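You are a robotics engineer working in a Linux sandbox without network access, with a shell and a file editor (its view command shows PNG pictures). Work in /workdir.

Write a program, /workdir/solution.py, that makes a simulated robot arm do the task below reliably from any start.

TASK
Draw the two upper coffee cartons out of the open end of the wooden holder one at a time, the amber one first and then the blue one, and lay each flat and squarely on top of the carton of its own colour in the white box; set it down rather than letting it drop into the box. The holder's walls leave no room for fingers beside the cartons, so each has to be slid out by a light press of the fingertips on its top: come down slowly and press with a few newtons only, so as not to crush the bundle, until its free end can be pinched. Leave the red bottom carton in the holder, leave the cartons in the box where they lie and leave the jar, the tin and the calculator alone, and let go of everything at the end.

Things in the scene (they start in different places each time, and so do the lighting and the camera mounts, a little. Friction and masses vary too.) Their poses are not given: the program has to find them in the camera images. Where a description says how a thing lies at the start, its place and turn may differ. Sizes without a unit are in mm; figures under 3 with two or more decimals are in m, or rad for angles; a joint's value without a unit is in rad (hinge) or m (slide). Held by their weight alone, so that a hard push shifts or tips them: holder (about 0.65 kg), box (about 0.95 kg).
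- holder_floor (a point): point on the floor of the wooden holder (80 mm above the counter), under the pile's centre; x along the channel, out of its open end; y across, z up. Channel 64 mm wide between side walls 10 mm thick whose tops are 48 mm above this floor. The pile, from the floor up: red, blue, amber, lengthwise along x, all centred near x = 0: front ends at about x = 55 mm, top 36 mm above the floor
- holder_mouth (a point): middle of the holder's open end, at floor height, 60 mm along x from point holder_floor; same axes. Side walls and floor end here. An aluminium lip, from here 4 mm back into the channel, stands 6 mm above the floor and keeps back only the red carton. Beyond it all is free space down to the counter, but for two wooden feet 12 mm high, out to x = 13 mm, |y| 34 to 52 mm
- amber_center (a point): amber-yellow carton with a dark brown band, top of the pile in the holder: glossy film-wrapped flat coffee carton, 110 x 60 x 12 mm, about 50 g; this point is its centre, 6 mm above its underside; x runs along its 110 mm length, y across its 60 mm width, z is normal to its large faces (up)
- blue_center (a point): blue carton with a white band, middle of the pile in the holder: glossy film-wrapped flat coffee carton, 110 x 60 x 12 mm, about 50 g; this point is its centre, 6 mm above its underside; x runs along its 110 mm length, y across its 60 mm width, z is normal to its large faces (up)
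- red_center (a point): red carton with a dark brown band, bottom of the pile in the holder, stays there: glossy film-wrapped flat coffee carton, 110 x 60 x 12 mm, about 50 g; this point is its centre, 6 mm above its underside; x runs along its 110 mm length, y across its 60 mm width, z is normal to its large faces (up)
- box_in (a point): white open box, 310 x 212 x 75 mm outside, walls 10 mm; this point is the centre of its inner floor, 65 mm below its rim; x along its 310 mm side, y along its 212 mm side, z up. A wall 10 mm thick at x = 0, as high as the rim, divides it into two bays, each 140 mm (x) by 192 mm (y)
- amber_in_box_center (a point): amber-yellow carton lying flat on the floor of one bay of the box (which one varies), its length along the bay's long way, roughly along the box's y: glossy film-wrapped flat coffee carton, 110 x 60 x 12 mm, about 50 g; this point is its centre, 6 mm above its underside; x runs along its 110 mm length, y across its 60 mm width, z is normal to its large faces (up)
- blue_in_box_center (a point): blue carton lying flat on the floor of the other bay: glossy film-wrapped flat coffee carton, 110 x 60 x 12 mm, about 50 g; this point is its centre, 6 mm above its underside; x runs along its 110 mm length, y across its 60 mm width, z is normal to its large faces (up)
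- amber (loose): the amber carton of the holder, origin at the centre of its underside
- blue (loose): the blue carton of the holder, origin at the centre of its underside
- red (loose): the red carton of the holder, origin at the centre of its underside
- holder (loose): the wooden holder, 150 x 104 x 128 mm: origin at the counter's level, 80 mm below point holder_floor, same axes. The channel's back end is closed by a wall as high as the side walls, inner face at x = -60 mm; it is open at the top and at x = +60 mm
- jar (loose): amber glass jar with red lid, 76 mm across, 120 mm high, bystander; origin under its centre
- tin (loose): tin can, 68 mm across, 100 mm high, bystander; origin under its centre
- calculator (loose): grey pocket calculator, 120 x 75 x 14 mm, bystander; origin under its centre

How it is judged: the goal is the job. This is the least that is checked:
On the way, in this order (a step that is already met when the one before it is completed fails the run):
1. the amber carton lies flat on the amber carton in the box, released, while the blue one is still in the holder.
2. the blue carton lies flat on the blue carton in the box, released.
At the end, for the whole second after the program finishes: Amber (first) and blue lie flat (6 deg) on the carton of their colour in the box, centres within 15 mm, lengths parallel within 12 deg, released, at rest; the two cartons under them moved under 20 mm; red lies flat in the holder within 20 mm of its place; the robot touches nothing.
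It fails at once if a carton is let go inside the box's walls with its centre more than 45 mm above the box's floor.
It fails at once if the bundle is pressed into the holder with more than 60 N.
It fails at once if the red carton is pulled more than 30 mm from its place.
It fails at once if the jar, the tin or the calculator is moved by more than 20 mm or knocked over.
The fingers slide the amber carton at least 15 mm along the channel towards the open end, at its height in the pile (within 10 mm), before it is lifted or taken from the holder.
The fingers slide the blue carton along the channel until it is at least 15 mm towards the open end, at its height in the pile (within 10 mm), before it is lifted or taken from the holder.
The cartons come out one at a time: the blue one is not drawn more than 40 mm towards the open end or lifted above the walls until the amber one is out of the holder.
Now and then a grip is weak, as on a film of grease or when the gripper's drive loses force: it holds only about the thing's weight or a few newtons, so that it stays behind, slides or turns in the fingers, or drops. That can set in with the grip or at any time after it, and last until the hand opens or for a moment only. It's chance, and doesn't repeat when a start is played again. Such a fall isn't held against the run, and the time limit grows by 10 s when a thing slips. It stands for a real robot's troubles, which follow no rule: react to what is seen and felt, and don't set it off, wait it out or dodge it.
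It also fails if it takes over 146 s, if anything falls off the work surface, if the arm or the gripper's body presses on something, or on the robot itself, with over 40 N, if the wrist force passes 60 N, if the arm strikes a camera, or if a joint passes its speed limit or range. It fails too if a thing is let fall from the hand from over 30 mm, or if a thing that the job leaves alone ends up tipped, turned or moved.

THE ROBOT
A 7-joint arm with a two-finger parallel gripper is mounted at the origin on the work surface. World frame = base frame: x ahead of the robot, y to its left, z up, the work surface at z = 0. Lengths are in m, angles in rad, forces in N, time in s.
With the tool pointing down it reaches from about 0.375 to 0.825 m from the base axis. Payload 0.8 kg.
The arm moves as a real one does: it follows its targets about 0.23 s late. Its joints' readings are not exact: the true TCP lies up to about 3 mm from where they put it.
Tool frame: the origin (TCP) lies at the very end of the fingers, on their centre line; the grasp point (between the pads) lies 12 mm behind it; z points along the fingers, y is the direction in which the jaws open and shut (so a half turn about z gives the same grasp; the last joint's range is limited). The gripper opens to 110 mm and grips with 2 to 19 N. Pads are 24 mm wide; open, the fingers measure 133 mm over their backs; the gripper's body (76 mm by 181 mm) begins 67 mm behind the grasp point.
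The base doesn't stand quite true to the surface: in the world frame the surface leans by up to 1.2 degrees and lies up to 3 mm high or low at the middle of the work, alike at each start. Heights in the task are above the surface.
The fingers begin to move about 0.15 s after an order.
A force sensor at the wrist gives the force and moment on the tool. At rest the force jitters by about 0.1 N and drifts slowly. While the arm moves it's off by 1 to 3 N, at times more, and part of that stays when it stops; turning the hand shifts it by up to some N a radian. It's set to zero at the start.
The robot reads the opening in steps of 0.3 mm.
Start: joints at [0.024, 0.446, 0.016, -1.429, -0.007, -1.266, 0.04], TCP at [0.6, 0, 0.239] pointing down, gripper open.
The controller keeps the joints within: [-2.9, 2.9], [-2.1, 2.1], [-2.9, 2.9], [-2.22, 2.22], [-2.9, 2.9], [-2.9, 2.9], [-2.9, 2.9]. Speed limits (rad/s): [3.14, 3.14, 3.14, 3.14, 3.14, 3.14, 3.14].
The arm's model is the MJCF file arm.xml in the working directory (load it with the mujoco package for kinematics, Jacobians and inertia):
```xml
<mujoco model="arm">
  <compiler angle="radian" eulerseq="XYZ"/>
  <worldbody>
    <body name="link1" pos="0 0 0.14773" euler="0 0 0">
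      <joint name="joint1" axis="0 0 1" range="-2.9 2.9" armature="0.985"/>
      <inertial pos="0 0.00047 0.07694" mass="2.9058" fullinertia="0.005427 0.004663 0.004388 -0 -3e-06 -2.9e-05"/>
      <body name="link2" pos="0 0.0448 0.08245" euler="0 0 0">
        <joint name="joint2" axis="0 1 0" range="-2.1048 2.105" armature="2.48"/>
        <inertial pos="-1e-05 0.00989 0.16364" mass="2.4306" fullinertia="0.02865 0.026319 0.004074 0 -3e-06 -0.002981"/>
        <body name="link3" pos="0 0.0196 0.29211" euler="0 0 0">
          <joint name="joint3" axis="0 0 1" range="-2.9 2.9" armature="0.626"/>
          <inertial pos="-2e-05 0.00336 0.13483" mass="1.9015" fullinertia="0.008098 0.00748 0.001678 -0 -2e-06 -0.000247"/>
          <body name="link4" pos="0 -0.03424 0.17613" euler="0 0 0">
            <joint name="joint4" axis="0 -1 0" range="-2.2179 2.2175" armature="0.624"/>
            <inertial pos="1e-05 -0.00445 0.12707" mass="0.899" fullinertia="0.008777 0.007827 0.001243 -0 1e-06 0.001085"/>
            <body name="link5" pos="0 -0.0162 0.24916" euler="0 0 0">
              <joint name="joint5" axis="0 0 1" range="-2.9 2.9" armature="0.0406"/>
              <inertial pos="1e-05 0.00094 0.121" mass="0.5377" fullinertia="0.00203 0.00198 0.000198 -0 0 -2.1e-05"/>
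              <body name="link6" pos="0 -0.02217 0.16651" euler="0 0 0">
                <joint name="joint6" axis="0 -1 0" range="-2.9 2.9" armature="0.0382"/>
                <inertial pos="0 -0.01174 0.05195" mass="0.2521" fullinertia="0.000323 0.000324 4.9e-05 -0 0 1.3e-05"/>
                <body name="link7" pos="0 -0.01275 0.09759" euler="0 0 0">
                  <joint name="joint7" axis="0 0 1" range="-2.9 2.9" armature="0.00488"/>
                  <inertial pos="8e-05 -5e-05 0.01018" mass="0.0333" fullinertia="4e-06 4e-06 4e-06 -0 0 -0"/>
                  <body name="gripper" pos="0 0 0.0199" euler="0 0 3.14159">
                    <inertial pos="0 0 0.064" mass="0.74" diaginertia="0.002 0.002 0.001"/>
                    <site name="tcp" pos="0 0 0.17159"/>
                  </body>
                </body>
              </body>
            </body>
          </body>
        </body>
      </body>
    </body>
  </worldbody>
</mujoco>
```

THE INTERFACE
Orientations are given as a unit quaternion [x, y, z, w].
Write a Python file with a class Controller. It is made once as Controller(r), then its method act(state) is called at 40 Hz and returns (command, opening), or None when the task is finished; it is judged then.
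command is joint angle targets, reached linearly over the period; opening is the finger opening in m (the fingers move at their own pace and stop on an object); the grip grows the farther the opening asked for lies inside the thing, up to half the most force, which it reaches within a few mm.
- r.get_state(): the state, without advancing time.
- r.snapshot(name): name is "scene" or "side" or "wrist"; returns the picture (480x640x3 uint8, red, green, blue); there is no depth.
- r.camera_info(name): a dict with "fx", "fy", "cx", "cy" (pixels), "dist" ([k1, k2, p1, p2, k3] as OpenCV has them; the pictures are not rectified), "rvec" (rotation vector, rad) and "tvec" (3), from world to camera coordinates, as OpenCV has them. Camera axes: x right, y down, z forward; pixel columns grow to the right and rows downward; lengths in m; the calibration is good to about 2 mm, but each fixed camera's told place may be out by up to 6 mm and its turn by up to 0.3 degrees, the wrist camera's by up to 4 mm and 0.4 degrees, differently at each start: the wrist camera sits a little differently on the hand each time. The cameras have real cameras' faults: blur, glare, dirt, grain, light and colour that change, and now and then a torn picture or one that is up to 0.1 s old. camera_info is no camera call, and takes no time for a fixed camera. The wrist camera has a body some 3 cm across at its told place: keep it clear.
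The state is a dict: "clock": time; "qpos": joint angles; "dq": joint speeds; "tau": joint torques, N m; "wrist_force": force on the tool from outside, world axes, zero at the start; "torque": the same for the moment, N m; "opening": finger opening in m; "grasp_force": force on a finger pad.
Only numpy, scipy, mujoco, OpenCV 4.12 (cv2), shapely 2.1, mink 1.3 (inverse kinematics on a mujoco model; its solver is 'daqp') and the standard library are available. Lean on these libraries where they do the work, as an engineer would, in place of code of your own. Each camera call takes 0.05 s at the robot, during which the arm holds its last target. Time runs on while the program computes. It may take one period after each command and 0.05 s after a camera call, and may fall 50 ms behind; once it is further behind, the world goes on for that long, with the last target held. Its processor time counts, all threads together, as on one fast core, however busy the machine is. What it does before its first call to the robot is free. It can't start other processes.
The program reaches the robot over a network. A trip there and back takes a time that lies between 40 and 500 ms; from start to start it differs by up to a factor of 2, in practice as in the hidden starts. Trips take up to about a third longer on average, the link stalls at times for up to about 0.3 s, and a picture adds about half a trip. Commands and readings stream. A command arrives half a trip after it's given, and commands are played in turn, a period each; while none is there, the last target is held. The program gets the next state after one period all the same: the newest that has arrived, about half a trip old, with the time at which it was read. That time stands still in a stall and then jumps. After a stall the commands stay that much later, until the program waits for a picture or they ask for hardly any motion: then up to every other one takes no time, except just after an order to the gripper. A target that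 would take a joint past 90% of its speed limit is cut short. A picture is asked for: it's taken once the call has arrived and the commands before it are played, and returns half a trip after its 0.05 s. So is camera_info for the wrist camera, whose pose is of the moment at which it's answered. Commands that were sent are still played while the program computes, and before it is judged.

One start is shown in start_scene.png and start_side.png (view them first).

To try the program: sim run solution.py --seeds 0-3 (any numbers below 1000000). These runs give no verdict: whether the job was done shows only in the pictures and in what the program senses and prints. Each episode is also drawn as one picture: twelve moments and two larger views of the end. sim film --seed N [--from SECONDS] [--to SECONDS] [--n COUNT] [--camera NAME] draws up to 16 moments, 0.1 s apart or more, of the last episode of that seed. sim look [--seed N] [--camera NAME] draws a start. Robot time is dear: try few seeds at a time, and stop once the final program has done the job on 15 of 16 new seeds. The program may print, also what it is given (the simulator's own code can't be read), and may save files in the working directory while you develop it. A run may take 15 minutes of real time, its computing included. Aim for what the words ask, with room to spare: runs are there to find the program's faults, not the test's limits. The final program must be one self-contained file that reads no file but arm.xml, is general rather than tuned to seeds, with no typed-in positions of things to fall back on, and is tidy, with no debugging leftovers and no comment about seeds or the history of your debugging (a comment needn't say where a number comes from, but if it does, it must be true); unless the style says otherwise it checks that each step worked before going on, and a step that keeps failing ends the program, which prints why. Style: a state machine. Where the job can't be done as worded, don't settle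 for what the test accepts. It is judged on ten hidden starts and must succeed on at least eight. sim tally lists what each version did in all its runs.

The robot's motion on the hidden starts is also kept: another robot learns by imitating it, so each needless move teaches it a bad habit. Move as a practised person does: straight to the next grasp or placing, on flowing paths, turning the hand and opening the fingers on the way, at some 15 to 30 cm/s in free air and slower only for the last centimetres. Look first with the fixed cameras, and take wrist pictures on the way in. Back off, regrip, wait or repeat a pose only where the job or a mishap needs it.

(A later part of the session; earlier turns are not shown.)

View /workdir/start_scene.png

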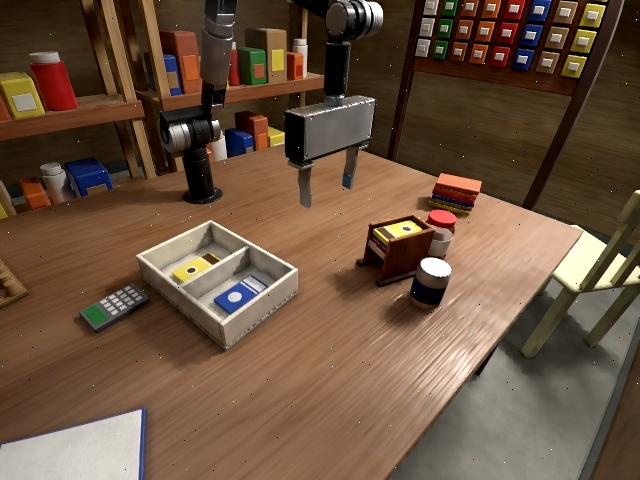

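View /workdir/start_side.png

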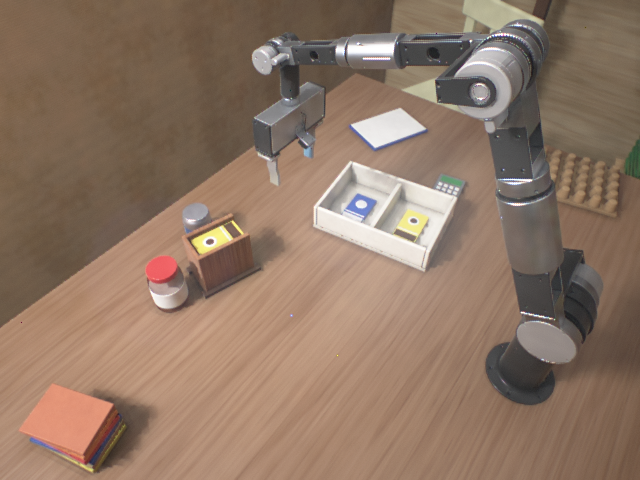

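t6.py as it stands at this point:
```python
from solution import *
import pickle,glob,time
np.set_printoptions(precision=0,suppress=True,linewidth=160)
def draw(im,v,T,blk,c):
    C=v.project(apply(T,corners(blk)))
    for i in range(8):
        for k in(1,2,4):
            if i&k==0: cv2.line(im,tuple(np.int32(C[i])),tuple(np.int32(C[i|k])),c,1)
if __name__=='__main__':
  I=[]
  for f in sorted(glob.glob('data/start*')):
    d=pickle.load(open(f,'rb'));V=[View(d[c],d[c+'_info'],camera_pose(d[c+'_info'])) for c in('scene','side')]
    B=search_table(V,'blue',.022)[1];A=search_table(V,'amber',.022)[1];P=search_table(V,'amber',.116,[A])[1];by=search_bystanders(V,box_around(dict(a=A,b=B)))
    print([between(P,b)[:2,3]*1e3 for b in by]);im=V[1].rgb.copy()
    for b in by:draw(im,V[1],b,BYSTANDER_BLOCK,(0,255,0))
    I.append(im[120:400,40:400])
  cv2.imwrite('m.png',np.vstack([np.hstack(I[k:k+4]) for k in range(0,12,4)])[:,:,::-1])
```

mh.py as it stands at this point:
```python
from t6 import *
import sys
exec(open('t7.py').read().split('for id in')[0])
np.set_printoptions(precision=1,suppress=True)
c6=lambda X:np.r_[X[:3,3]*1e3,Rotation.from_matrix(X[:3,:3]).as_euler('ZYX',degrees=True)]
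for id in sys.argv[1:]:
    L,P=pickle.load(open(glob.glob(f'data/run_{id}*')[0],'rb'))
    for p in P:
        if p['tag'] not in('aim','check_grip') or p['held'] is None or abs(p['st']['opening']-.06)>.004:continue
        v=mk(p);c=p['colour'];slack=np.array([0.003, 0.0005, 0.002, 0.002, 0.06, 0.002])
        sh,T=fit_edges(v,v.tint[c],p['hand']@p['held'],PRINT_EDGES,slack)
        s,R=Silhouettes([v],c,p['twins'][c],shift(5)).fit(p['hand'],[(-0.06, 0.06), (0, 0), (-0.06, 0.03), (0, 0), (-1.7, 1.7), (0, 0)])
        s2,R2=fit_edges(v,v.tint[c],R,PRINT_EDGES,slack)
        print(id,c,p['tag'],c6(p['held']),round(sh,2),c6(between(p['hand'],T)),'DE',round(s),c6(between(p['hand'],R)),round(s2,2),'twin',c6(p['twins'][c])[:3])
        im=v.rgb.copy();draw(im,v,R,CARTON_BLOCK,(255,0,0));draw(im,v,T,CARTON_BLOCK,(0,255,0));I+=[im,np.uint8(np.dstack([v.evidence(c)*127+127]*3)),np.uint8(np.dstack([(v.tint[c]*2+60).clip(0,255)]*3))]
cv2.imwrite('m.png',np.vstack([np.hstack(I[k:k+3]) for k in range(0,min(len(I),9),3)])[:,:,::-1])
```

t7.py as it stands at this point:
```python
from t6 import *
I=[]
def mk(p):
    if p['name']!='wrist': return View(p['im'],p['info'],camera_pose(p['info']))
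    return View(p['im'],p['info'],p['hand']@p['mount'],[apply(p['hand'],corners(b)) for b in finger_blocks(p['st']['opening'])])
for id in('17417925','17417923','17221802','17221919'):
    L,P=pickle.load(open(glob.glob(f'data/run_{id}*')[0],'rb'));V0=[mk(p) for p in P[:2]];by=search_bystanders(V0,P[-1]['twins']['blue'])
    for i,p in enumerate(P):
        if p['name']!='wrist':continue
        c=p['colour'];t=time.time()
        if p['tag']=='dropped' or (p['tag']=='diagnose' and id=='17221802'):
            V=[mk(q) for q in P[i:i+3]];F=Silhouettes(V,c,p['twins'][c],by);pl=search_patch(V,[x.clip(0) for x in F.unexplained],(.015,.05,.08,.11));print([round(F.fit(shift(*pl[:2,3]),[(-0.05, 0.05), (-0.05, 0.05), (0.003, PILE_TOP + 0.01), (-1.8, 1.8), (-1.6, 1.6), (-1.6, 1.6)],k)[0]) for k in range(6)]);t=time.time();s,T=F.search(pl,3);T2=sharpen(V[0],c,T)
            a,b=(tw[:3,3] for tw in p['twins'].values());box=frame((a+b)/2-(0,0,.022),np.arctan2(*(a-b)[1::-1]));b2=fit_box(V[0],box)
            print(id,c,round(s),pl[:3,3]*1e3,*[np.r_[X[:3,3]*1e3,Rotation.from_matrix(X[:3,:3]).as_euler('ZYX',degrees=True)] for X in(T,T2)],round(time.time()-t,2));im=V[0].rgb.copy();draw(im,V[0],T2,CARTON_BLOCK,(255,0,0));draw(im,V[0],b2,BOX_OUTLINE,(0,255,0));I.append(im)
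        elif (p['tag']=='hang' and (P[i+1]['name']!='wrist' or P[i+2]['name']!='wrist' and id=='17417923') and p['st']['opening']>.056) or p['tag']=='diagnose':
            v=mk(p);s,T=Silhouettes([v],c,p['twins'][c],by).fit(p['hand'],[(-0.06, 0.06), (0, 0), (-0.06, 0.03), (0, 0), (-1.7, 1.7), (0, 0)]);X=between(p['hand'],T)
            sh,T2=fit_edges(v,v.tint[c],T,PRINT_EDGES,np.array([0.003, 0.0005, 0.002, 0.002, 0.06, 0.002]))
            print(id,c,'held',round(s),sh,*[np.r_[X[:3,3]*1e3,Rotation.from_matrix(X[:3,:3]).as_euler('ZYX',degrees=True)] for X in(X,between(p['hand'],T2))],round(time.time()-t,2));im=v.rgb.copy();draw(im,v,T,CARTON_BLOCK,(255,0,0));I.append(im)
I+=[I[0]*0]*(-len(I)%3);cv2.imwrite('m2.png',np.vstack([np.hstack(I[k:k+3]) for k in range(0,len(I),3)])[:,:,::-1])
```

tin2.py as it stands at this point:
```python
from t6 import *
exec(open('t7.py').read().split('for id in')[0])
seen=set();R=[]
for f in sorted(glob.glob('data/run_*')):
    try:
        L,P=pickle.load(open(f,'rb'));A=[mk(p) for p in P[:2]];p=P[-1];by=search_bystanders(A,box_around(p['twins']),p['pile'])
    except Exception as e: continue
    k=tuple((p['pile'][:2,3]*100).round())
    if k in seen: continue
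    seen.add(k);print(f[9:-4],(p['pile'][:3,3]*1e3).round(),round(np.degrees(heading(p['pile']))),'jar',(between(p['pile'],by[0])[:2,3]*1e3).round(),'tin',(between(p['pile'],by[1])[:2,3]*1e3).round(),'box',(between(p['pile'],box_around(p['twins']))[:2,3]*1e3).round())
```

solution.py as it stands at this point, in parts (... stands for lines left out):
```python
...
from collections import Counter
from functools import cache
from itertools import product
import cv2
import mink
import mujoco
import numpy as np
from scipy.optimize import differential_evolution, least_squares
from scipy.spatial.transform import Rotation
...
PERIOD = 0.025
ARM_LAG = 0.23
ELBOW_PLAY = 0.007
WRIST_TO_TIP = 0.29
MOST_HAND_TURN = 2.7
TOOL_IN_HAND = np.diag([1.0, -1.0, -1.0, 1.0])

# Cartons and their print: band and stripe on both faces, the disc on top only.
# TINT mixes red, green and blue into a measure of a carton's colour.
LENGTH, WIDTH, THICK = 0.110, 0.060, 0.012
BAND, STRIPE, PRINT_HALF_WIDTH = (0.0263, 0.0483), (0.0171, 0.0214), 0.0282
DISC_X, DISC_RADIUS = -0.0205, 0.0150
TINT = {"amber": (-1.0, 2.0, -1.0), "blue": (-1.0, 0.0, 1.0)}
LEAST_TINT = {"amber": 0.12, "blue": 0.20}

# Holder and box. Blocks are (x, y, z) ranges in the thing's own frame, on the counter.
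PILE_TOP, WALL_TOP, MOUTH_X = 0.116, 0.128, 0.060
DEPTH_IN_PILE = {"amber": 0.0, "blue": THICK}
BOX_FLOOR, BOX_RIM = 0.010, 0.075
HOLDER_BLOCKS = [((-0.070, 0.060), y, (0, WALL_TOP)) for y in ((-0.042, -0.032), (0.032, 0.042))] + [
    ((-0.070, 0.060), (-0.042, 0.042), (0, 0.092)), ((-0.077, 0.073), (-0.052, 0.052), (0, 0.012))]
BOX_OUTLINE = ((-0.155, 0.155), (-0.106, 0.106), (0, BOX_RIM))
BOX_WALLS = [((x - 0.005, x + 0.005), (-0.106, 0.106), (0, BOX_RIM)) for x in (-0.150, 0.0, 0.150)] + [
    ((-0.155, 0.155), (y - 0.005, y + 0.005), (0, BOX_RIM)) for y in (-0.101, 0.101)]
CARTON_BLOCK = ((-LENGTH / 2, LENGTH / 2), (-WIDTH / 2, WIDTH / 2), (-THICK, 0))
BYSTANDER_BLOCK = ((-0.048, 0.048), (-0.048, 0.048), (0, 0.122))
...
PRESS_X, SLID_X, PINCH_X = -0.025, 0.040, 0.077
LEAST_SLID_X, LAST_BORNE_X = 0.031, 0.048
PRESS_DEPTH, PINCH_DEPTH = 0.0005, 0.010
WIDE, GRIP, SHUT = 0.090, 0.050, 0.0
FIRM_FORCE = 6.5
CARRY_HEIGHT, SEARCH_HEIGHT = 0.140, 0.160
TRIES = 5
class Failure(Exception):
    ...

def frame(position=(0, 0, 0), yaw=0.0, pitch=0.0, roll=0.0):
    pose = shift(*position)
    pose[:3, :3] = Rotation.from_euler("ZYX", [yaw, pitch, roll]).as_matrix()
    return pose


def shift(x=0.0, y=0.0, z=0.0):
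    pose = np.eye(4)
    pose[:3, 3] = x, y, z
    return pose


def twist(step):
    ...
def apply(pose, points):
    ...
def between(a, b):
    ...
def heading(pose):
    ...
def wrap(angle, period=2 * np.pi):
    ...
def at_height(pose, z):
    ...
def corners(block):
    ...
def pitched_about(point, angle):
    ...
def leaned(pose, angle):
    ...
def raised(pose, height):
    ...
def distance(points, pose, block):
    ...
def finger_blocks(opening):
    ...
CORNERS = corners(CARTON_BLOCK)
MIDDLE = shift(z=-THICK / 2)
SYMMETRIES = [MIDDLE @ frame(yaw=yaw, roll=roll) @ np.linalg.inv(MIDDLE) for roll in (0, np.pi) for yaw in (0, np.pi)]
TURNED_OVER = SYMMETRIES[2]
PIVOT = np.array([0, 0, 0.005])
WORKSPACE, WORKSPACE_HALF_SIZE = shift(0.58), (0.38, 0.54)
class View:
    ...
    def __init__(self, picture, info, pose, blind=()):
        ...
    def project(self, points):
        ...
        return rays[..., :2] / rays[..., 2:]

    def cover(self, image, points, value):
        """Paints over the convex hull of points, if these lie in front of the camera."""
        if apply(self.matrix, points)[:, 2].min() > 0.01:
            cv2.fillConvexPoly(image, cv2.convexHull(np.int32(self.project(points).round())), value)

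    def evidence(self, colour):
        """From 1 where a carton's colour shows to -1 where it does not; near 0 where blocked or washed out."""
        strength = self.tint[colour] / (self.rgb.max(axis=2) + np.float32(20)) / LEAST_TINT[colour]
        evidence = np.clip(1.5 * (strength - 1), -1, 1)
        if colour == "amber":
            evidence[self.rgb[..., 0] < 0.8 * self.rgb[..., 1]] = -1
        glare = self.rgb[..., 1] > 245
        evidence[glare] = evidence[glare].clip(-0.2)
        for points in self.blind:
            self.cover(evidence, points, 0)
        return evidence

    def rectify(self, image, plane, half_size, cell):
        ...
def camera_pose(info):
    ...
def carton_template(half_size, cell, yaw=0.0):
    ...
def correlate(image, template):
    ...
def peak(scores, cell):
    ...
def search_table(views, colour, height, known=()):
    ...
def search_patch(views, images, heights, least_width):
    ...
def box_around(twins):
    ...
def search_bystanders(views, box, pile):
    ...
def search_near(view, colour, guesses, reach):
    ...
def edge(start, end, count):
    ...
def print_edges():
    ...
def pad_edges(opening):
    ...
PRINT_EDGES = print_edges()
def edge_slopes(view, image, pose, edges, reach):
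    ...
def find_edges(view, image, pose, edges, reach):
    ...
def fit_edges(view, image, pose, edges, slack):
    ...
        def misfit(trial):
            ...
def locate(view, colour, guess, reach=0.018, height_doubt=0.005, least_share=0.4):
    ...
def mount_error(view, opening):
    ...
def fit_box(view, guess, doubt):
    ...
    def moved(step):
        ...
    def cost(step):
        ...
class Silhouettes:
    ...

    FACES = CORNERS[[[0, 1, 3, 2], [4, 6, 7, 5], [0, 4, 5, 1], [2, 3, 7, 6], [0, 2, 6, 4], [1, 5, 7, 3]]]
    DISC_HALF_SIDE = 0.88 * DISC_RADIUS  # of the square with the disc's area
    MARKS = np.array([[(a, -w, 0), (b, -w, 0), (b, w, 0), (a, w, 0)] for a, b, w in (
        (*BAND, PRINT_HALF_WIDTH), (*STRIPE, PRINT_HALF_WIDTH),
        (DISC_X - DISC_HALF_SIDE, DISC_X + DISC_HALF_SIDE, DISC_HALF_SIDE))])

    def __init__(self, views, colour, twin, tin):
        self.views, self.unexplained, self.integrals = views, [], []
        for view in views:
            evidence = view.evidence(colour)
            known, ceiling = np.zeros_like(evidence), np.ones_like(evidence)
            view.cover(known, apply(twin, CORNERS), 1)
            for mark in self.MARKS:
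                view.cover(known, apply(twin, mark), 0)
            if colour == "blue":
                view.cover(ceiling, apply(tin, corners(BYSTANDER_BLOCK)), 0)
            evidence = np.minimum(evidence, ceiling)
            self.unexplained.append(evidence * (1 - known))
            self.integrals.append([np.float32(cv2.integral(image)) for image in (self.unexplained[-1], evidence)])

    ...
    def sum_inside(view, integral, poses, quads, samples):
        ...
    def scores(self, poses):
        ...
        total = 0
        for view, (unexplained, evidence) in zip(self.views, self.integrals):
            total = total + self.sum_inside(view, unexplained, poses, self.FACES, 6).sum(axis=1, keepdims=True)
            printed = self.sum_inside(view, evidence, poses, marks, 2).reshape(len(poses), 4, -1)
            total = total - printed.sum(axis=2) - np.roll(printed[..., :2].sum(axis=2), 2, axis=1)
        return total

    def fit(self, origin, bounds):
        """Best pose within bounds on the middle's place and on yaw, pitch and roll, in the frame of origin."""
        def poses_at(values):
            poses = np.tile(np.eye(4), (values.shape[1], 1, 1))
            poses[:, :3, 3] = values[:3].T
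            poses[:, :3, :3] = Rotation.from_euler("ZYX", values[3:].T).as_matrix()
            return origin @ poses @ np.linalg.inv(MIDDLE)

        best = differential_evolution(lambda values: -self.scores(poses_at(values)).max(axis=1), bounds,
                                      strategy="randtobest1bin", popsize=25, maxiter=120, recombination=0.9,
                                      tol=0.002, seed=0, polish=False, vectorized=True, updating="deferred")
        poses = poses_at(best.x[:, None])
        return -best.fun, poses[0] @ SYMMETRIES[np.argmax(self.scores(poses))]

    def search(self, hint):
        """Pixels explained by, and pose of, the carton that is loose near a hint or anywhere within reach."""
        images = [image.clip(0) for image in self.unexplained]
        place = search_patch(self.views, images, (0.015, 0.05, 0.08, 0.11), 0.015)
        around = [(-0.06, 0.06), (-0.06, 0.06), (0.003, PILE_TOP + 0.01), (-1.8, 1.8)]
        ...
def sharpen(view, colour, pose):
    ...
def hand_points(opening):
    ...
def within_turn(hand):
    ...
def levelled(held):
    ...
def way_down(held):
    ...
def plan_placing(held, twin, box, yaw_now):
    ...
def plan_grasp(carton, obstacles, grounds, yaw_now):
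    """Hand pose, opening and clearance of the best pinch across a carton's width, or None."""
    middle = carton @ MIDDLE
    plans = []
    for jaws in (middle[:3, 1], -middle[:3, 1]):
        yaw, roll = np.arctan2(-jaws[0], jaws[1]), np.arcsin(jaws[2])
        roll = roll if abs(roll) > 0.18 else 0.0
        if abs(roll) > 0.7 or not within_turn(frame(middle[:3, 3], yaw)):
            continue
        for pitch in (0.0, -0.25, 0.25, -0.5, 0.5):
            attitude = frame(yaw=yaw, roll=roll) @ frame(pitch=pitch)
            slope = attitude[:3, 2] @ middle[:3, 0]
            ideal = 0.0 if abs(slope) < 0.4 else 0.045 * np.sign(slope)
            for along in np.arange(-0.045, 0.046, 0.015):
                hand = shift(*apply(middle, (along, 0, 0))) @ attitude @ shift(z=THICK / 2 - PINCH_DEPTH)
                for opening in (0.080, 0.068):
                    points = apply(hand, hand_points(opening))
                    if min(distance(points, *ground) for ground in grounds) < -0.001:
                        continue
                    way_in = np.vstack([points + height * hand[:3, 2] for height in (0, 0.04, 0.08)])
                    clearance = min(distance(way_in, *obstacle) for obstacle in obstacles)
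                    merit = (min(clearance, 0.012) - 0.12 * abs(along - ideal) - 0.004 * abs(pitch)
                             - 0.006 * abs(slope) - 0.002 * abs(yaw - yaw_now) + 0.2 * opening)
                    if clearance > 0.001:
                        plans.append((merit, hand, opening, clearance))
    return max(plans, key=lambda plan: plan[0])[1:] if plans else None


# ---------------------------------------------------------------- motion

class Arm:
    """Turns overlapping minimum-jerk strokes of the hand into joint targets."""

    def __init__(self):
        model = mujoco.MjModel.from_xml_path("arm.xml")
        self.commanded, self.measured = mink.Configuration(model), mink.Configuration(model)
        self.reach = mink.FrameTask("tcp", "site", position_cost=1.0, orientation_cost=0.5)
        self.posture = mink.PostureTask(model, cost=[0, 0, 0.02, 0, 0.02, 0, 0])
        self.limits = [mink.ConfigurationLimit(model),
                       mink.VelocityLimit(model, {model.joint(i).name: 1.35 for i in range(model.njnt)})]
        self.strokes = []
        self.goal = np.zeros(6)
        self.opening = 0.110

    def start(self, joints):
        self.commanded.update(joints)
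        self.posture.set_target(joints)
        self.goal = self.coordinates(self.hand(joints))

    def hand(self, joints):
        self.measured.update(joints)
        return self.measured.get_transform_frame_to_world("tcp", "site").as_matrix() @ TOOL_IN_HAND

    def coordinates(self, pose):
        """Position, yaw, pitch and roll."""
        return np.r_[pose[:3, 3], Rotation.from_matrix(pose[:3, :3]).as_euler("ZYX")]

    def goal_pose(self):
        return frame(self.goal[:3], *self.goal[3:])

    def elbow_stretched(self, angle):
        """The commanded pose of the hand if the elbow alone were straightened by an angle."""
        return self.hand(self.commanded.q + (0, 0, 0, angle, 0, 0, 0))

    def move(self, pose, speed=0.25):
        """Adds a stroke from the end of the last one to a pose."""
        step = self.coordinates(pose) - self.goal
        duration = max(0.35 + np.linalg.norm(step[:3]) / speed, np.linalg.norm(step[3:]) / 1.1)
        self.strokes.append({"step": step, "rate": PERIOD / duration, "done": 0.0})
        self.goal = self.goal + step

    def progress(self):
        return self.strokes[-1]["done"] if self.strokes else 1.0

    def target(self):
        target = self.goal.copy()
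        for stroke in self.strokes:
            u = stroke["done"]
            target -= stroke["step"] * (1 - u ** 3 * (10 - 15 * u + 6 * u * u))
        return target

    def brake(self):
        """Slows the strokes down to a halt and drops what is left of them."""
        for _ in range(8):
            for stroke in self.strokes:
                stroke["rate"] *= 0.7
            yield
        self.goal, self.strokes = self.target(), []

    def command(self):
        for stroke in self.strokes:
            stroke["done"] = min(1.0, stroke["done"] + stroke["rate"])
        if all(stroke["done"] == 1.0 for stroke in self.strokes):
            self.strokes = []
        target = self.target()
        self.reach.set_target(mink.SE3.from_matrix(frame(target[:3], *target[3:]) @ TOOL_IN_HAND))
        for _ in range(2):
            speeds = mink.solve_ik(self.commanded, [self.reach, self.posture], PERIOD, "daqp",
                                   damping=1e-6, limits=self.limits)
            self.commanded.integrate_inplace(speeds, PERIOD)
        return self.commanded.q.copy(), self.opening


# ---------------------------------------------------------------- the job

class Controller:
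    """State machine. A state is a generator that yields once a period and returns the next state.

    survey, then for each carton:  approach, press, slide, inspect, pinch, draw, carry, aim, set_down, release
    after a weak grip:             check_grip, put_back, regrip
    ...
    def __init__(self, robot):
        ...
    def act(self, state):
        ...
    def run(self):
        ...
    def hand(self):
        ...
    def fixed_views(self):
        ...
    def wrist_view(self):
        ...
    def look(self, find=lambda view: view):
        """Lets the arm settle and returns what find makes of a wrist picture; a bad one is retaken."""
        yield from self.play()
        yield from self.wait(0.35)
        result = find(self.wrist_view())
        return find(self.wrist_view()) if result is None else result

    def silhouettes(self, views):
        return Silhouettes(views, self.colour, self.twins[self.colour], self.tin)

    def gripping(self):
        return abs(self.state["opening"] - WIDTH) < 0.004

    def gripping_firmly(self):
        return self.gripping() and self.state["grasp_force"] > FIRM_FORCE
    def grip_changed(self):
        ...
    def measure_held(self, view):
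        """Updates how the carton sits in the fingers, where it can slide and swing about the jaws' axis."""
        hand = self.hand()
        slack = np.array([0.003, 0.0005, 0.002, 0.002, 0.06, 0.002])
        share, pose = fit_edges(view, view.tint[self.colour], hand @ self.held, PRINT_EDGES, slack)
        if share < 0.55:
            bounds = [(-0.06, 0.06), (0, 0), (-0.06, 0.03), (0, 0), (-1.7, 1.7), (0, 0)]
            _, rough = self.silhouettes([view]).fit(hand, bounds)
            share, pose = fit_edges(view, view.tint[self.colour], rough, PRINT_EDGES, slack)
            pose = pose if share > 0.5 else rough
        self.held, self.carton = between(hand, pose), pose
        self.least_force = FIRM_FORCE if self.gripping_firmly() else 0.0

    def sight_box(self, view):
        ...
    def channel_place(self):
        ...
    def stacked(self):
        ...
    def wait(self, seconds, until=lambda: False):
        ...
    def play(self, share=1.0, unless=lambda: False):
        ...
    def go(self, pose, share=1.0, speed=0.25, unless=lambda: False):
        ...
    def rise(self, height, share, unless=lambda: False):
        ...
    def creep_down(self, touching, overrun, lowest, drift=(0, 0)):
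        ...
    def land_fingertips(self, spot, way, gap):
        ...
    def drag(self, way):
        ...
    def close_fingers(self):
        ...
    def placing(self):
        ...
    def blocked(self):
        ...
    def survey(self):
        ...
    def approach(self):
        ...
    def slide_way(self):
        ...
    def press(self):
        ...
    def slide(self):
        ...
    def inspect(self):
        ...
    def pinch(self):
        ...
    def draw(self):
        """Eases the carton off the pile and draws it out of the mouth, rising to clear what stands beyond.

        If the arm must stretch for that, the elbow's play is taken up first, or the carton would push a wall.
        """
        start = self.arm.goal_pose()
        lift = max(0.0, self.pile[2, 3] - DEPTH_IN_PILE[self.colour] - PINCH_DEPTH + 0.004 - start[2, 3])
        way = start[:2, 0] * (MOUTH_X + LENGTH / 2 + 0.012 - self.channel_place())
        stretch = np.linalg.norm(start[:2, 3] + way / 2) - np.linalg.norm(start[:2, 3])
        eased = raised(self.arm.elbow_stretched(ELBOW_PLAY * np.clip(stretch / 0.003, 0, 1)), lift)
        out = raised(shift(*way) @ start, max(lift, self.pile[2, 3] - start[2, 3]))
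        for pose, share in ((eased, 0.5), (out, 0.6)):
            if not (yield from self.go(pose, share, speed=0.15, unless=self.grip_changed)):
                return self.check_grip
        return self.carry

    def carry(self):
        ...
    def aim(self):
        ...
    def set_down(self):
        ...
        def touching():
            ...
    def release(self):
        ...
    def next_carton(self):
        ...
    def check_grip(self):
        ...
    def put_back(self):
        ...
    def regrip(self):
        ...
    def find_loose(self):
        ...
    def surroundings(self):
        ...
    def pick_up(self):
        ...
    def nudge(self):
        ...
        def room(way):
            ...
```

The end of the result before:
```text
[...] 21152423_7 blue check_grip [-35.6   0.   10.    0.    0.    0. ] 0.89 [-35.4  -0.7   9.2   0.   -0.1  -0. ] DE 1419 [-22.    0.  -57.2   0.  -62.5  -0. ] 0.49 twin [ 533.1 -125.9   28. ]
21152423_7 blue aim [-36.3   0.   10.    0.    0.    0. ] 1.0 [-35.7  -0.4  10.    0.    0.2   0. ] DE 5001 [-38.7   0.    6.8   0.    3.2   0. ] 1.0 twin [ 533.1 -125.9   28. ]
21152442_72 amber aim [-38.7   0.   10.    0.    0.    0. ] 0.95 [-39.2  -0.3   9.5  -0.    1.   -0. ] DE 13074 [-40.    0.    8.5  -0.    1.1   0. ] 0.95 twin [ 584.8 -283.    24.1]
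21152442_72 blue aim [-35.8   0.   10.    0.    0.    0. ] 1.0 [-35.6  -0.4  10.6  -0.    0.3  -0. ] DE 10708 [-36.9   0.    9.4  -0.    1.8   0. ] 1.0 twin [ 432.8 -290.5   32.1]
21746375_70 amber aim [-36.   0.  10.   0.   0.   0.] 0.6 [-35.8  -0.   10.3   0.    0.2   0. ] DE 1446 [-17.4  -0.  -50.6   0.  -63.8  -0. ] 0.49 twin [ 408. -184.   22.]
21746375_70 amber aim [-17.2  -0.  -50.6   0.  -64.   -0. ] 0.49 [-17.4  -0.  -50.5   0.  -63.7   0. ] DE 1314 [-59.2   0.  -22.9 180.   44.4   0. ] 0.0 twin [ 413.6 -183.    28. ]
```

```bash
cd /workdir && cat > ev.py <<'E'
from t6 import *
import sys
exec(open('t7.py').read().split('for id in')[0])
for id,c,k in (('21746375_70','amber',0),('21152421_31','amber',0),('21152421_31','amber',1),('21152421_31','blue',0),('21152423_7','blue',0),('19212357_59','blue',0),('19319186_16','blue',0),('19212357_59','amber',0)):
    L,P=pickle.load(open(glob.glob(f'data/run_{id}*')[0],'rb'))
    p=[p for p in P if p['tag'] in('aim','check_grip') and p['colour']==c and abs(p['st']['opening']-.06)<.004][k];v=mk(p)
    I+=[v.rgb,np.uint8(np.dstack([v.evidence(c)*127+127]*3))];print(id,c,[v.rgb[y,x].tolist() for x,y in((260,380),(250,420),(345,450),(300,392),(560,250))])
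cv2.imwrite('m.png',cv2.resize(np.vstack([np.hstack(I[k:k+4]) for k in range(0,len(I),4)])[:,:,::-1],None,fx=.75,fy=.75,interpolation=cv2.INTER_AREA))
E
python ev.py
```

View /workdir/m.png

```text
21746375_70 amber [[255, 254, 218], [255, 255, 234], [255, 255, 254], [255, 255, 250], [228, 182, 140]]
21152421_31 amber [[217, 195, 140], [195, 176, 133], [251, 245, 215], [235, 218, 168], [160, 128, 103]]
21152421_31 amber [[179, 162, 114], [177, 160, 120], [249, 245, 225], [205, 184, 142], [129, 106, 87]]
21152421_31 blue [[104, 121, 167], [110, 124, 161], [201, 207, 227], [132, 145, 183], [174, 155, 87]]
21152423_7 blue [[115, 128, 169], [101, 110, 139], [247, 247, 242], [151, 162, 194], [160, 124, 91]]
19212357_59 blue [[93, 101, 134], [94, 103, 137], [152, 124, 103], [167, 165, 168], [91, 87, 79]]
19319186_16 blue [[128, 138, 183], [192, 153, 122], [196, 156, 124], [125, 133, 180], [164, 124, 92]]
19212357_59 amber [[180, 152, 90], [183, 154, 92], [214, 187, 140], [89, 68, 59], [123, 94, 70]]
```

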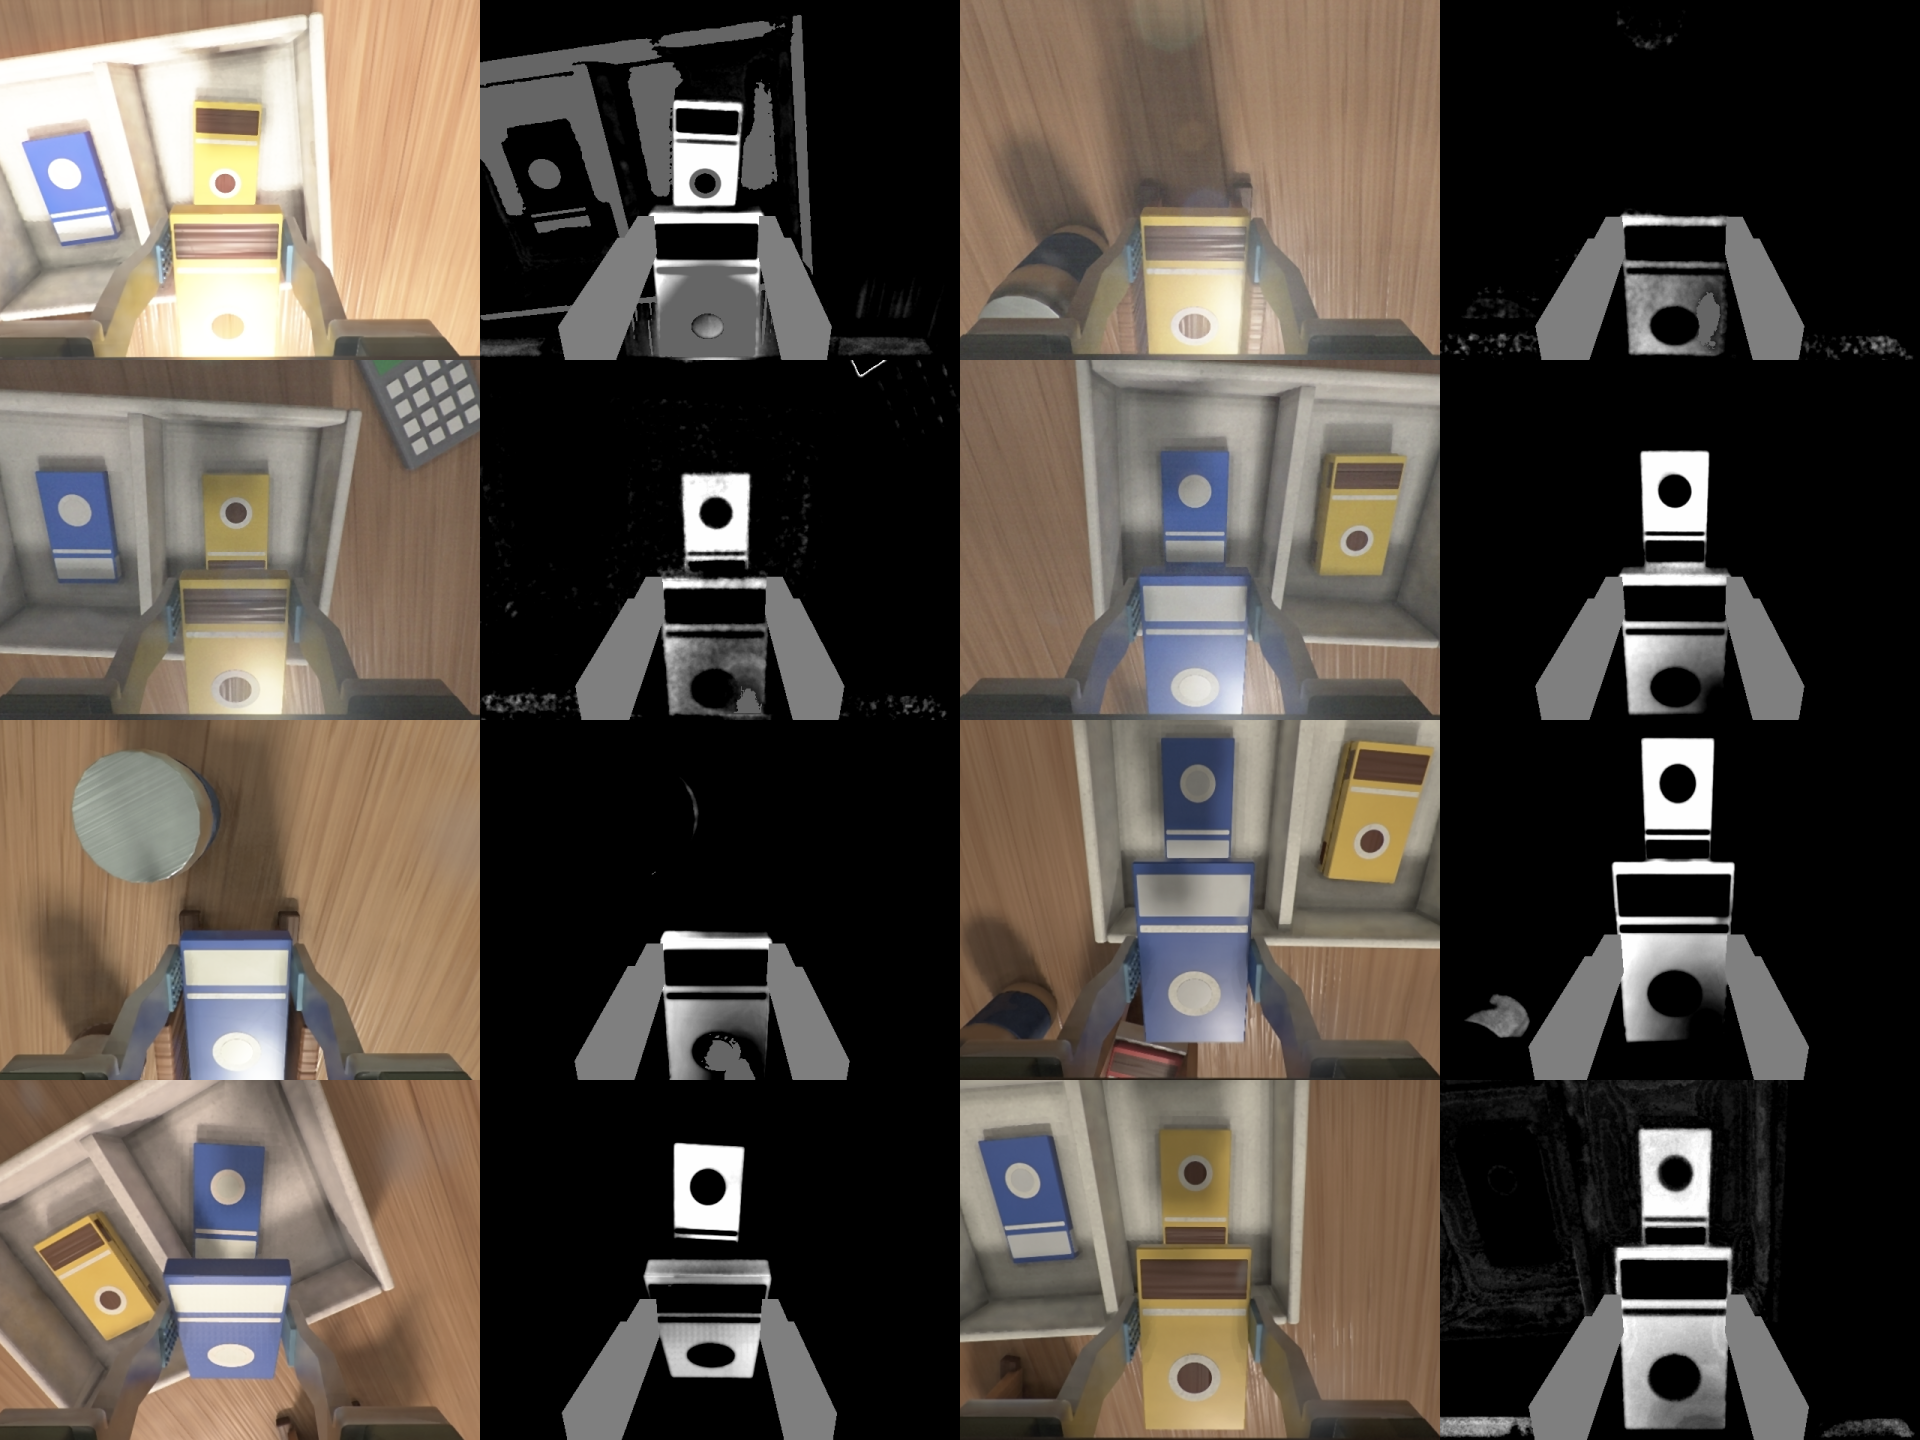

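```bash
cd /workdir && python - <<'E'
s=open('solution.py').read()
def r(a,b):
    global s
    assert s.count(a)==1,a
    s=s.replace(a,b)
r("def evidence(self, colour):","def evidence(self, colour, least_tint):")
r("np.float32(20)) / LEAST_TINT[colour]","np.float32(20)) / least_tint")
r('''LEAST_TINT = {"amber": 0.12, "blue": 0.20}
''','''LEAST_TINT = {"amber": 0.12, "blue": 0.20}
LEAST_TINT_IN_SHEEN = {"amber": 0.07, "blue": 0.08}
''')
r("def __init__(self, views, colour, twin, tin):","def __init__(self, views, colour, twin, tin, least_tint):")
r("view.evidence(colour)","view.evidence(colour, least_tint)")
r('''    def fit(self, origin, bounds):
        """Best pose within bounds on the middle's place and on yaw, pitch and roll, in the frame of origin."""
        def poses_at(values):
            poses = np.tile(np.eye(4), (values.shape[1], 1, 1))
            poses[:, :3, 3] = values[:3].T
            poses[:, :3, :3] = Rotation.from_euler("ZYX", values[3:].T).as_matrix()
            return origin @ poses @ np.linalg.inv(MIDDLE)

        best = differential_evolution(lambda values: -self.scores(poses_at(values)).max(axis=1), bounds,
                                      strategy="randtobest1bin", popsize=25, maxiter=120, recombination=0.9,
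                                      tol=0.002, seed=0, polish=False, vectorized=True, updating="deferred")
        poses = poses_at(best.x[:, None])
        return -best.fun, poses[0] @ SYMMETRIES[np.argmax(self.scores(poses))]
''','''    def optimise(self, middles_at, bounds, population):
        """Best score and pose; middles_at turns columns of bounded values into poses of the carton's middle."""
        def poses_at(values):
            return middles_at(values) @ np.linalg.inv(MIDDLE)

        best = differential_evolution(lambda values: -self.scores(poses_at(values)).max(axis=1), bounds,
                                      strategy="randtobest1bin", popsize=population // len(bounds), maxiter=120,
                                      recombination=0.9, tol=0.002, seed=0, polish=False, vectorized=True,
                                      updating="deferred")
        poses = poses_at(best.x[:, None])
        return -best.fun, poses[0] @ SYMMETRIES[np.argmax(self.scores(poses))]

    def fit(self, origin, bounds):
        """Best pose within bounds on the middle's place and on yaw, pitch and roll, in the frame of origin."""
        return self.optimise(lambda values: origin @ frames(values[:3].T, Rotation.from_euler("ZYX", values[3:].T)),
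                             bounds, 150)

    def fit_held(self, hand):
        """Best pose among those that swinging and sliding between the pads allow."""
        def middles_at(values):
            swings = Rotation.from_euler("y", values[1:2].T)
            return hand @ frames(PIVOT + swings.apply(values.T * (1, 0, 1)), swings)

        return self.optimise(middles_at, [(-0.062, 0.062), (-1.7, 1.7), (-0.016, 0.016)], 450)
''')
r('''def shift(x=0.0''','''def frames(positions, rotations):
    poses = np.tile(np.eye(4), (len(positions), 1, 1))
    poses[:, :3, :3], poses[:, :3, 3] = rotations.as_matrix(), positions
    return poses


def shift(x=0.0''')
r('''    def silhouettes(self, views):
        return Silhouettes(views, self.colour, self.twins[self.colour], self.tin)
''','''    def silhouettes(self, views, least_tint=LEAST_TINT):
        return Silhouettes(views, self.colour, self.twins[self.colour], self.tin, least_tint[self.colour])
''')
r('''            bounds = [(-0.06, 0.06), (0, 0), (-0.06, 0.03), (0, 0), (-1.7, 1.7), (0, 0)]
            _, rough = self.silhouettes([view]).fit(hand, bounds)
''','''            _, rough = self.silhouettes([view], LEAST_TINT_IN_SHEEN).fit_held(hand)
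''')
open('solution.py','w').write(s)
E
cat > mh.py <<'E'
from t6 import *
import sys
exec(open('t7.py').read().split('for id in')[0])
np.set_printoptions(precision=0,suppress=True)
c6=lambda X:np.r_[X[[0,2],3]*1e3,Rotation.from_matrix(X[:3,:3]).as_euler('ZYX',degrees=True)]
for f in sorted(glob.glob('data/run_*')):
    L,P=pickle.load(open(f,'rb'));id=f[9:-4]
    for p in P:
        if p['name']!='wrist' or p['tag'] not in('aim','check_grip','hang','diagnose') or p['held'] is None or abs(p['st']['opening']-.06)>.004:continue
        v=mk(p);c=p['colour'];slack=np.array([0.003, 0.0005, 0.002, 0.002, 0.06, 0.002])
        sh,T=fit_edges(v,v.tint[c],p['hand']@p['held'],PRINT_EDGES,slack);t=time.process_time()
        s,R=Silhouettes([v],c,p['twins'][c],shift(5),LEAST_TINT_IN_SHEEN[c]).fit_held(p['hand']);t=time.process_time()-t
        s2,R2=fit_edges(v,v.tint[c],R,PRINT_EDGES,slack)
        bad=sh<.55 or s2<.55 or np.abs(between(T,R2)-np.eye(4))[:3,3].max()>.004
        if bad: 
            print(len(I),id,c,p['tag'],round(sh,2),c6(between(p['hand'],T)),'DE',round(s),c6(between(p['hand'],R)),round(s2,2),c6(between(p['hand'],R2)),round(t,2))
            im=v.rgb.copy();draw(im,v,R,CARTON_BLOCK,(255,0,0));cv2.putText(im,str(len(I)),(5,40),0,1.3,(0,255,0),3);I+=[im]
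        else: print('.',end='')
I+=[I[0]*0]*(-len(I)%5);cv2.imwrite('m.png',cv2.resize(np.vstack([np.hstack(I[k:k+5]) for k in range(0,len(I),5)])[:,:,::-1],None,fx=.62,fy=.62,interpolation=cv2.INTER_AREA))
E
OMP_NUM_THREADS=1 python mh.py
```

View /workdir/m.png

```text
...........0 17221802_55 blue aim 0.0 [-35.  10.   0.   0.  -0.] DE 26068 [ 43.  35. 180.  25. 180.] 0.08 [  41.   36. -180.   22. -180.] 0.52
1 17221802_55 blue aim 0.0 [-35.  10.  -0.   0.   0.] DE 23660 [ 42.  34. 180.  24. 180.] 0.05 [  42.   35. -180.   16. -180.] 0.46
2 17221802_55 blue diagnose 0.0 [-35.  10.   0.   0.   0.] DE 23522 [ 42.  34. 180.  23. 180.] 0.05 [  42.   34. -180.   22. -180.] 0.47
....3 17417923_38 amber hang 0.78 [-36.   3.  -0.  -6.  -0.] DE 17044 [-31.  -2.   0.  -7. 180.] 0.44 [-34.   2.   0.  -2. 180.] 0.45
.............4 18946222_57 amber aim 0.2 [-16.  11.   0.  -0.  -2.] DE 14793 [-16.   0.  -0. -28.  -0.] 1.0 [-16.  -0.  -0. -28.  -0.] 0.59
5 18946222_57 blue aim 0.0 [  2.  -2. 180.  23. 179.] DE 28546 [ -9.   1. 180. -11. 180.] 0.22 [ -11.    2. -180.  -10.  180.] 0.41
....6 19212356_18 amber aim 0.3 [-34.  -2. 180.   3. 179.] DE 23809 [-26.  -2. 180.   2. 180.] 0.01 [ -27.   -2.  180.    1. -180.] 0.48
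...7 19319183_18 amber aim 0.16 [-16.   9.   0. -28.  -1.] DE 15715 [-14.   4.  -0. -14.   0.] 1.0 [-14.   4.   0. -14.  -0.] 0.6
......................8 21152423_7 amber aim 0.99 [-38.  10.  -0.   0.  -0.] DE 56551 [ 50.  43. 180.  28. 180.] 0.19 [  49.   40. -180.   26.  180.] 0.71
....9 21746375_70 amber aim 0.6 [-36.  10.   0.   0.   0.] DE 5854 [-37.  -1.   0.   3. 180.] 0.42 [-25.  17.   0.  -4. 180.] 0.62
10 21746375_70 amber aim 0.49 [-17. -50.   0. -64.   0.] DE 6295 [-37.  10.   0.   4.  -0.] 0.6 [-37.  10.   0.   2.   0.] 0.64
```

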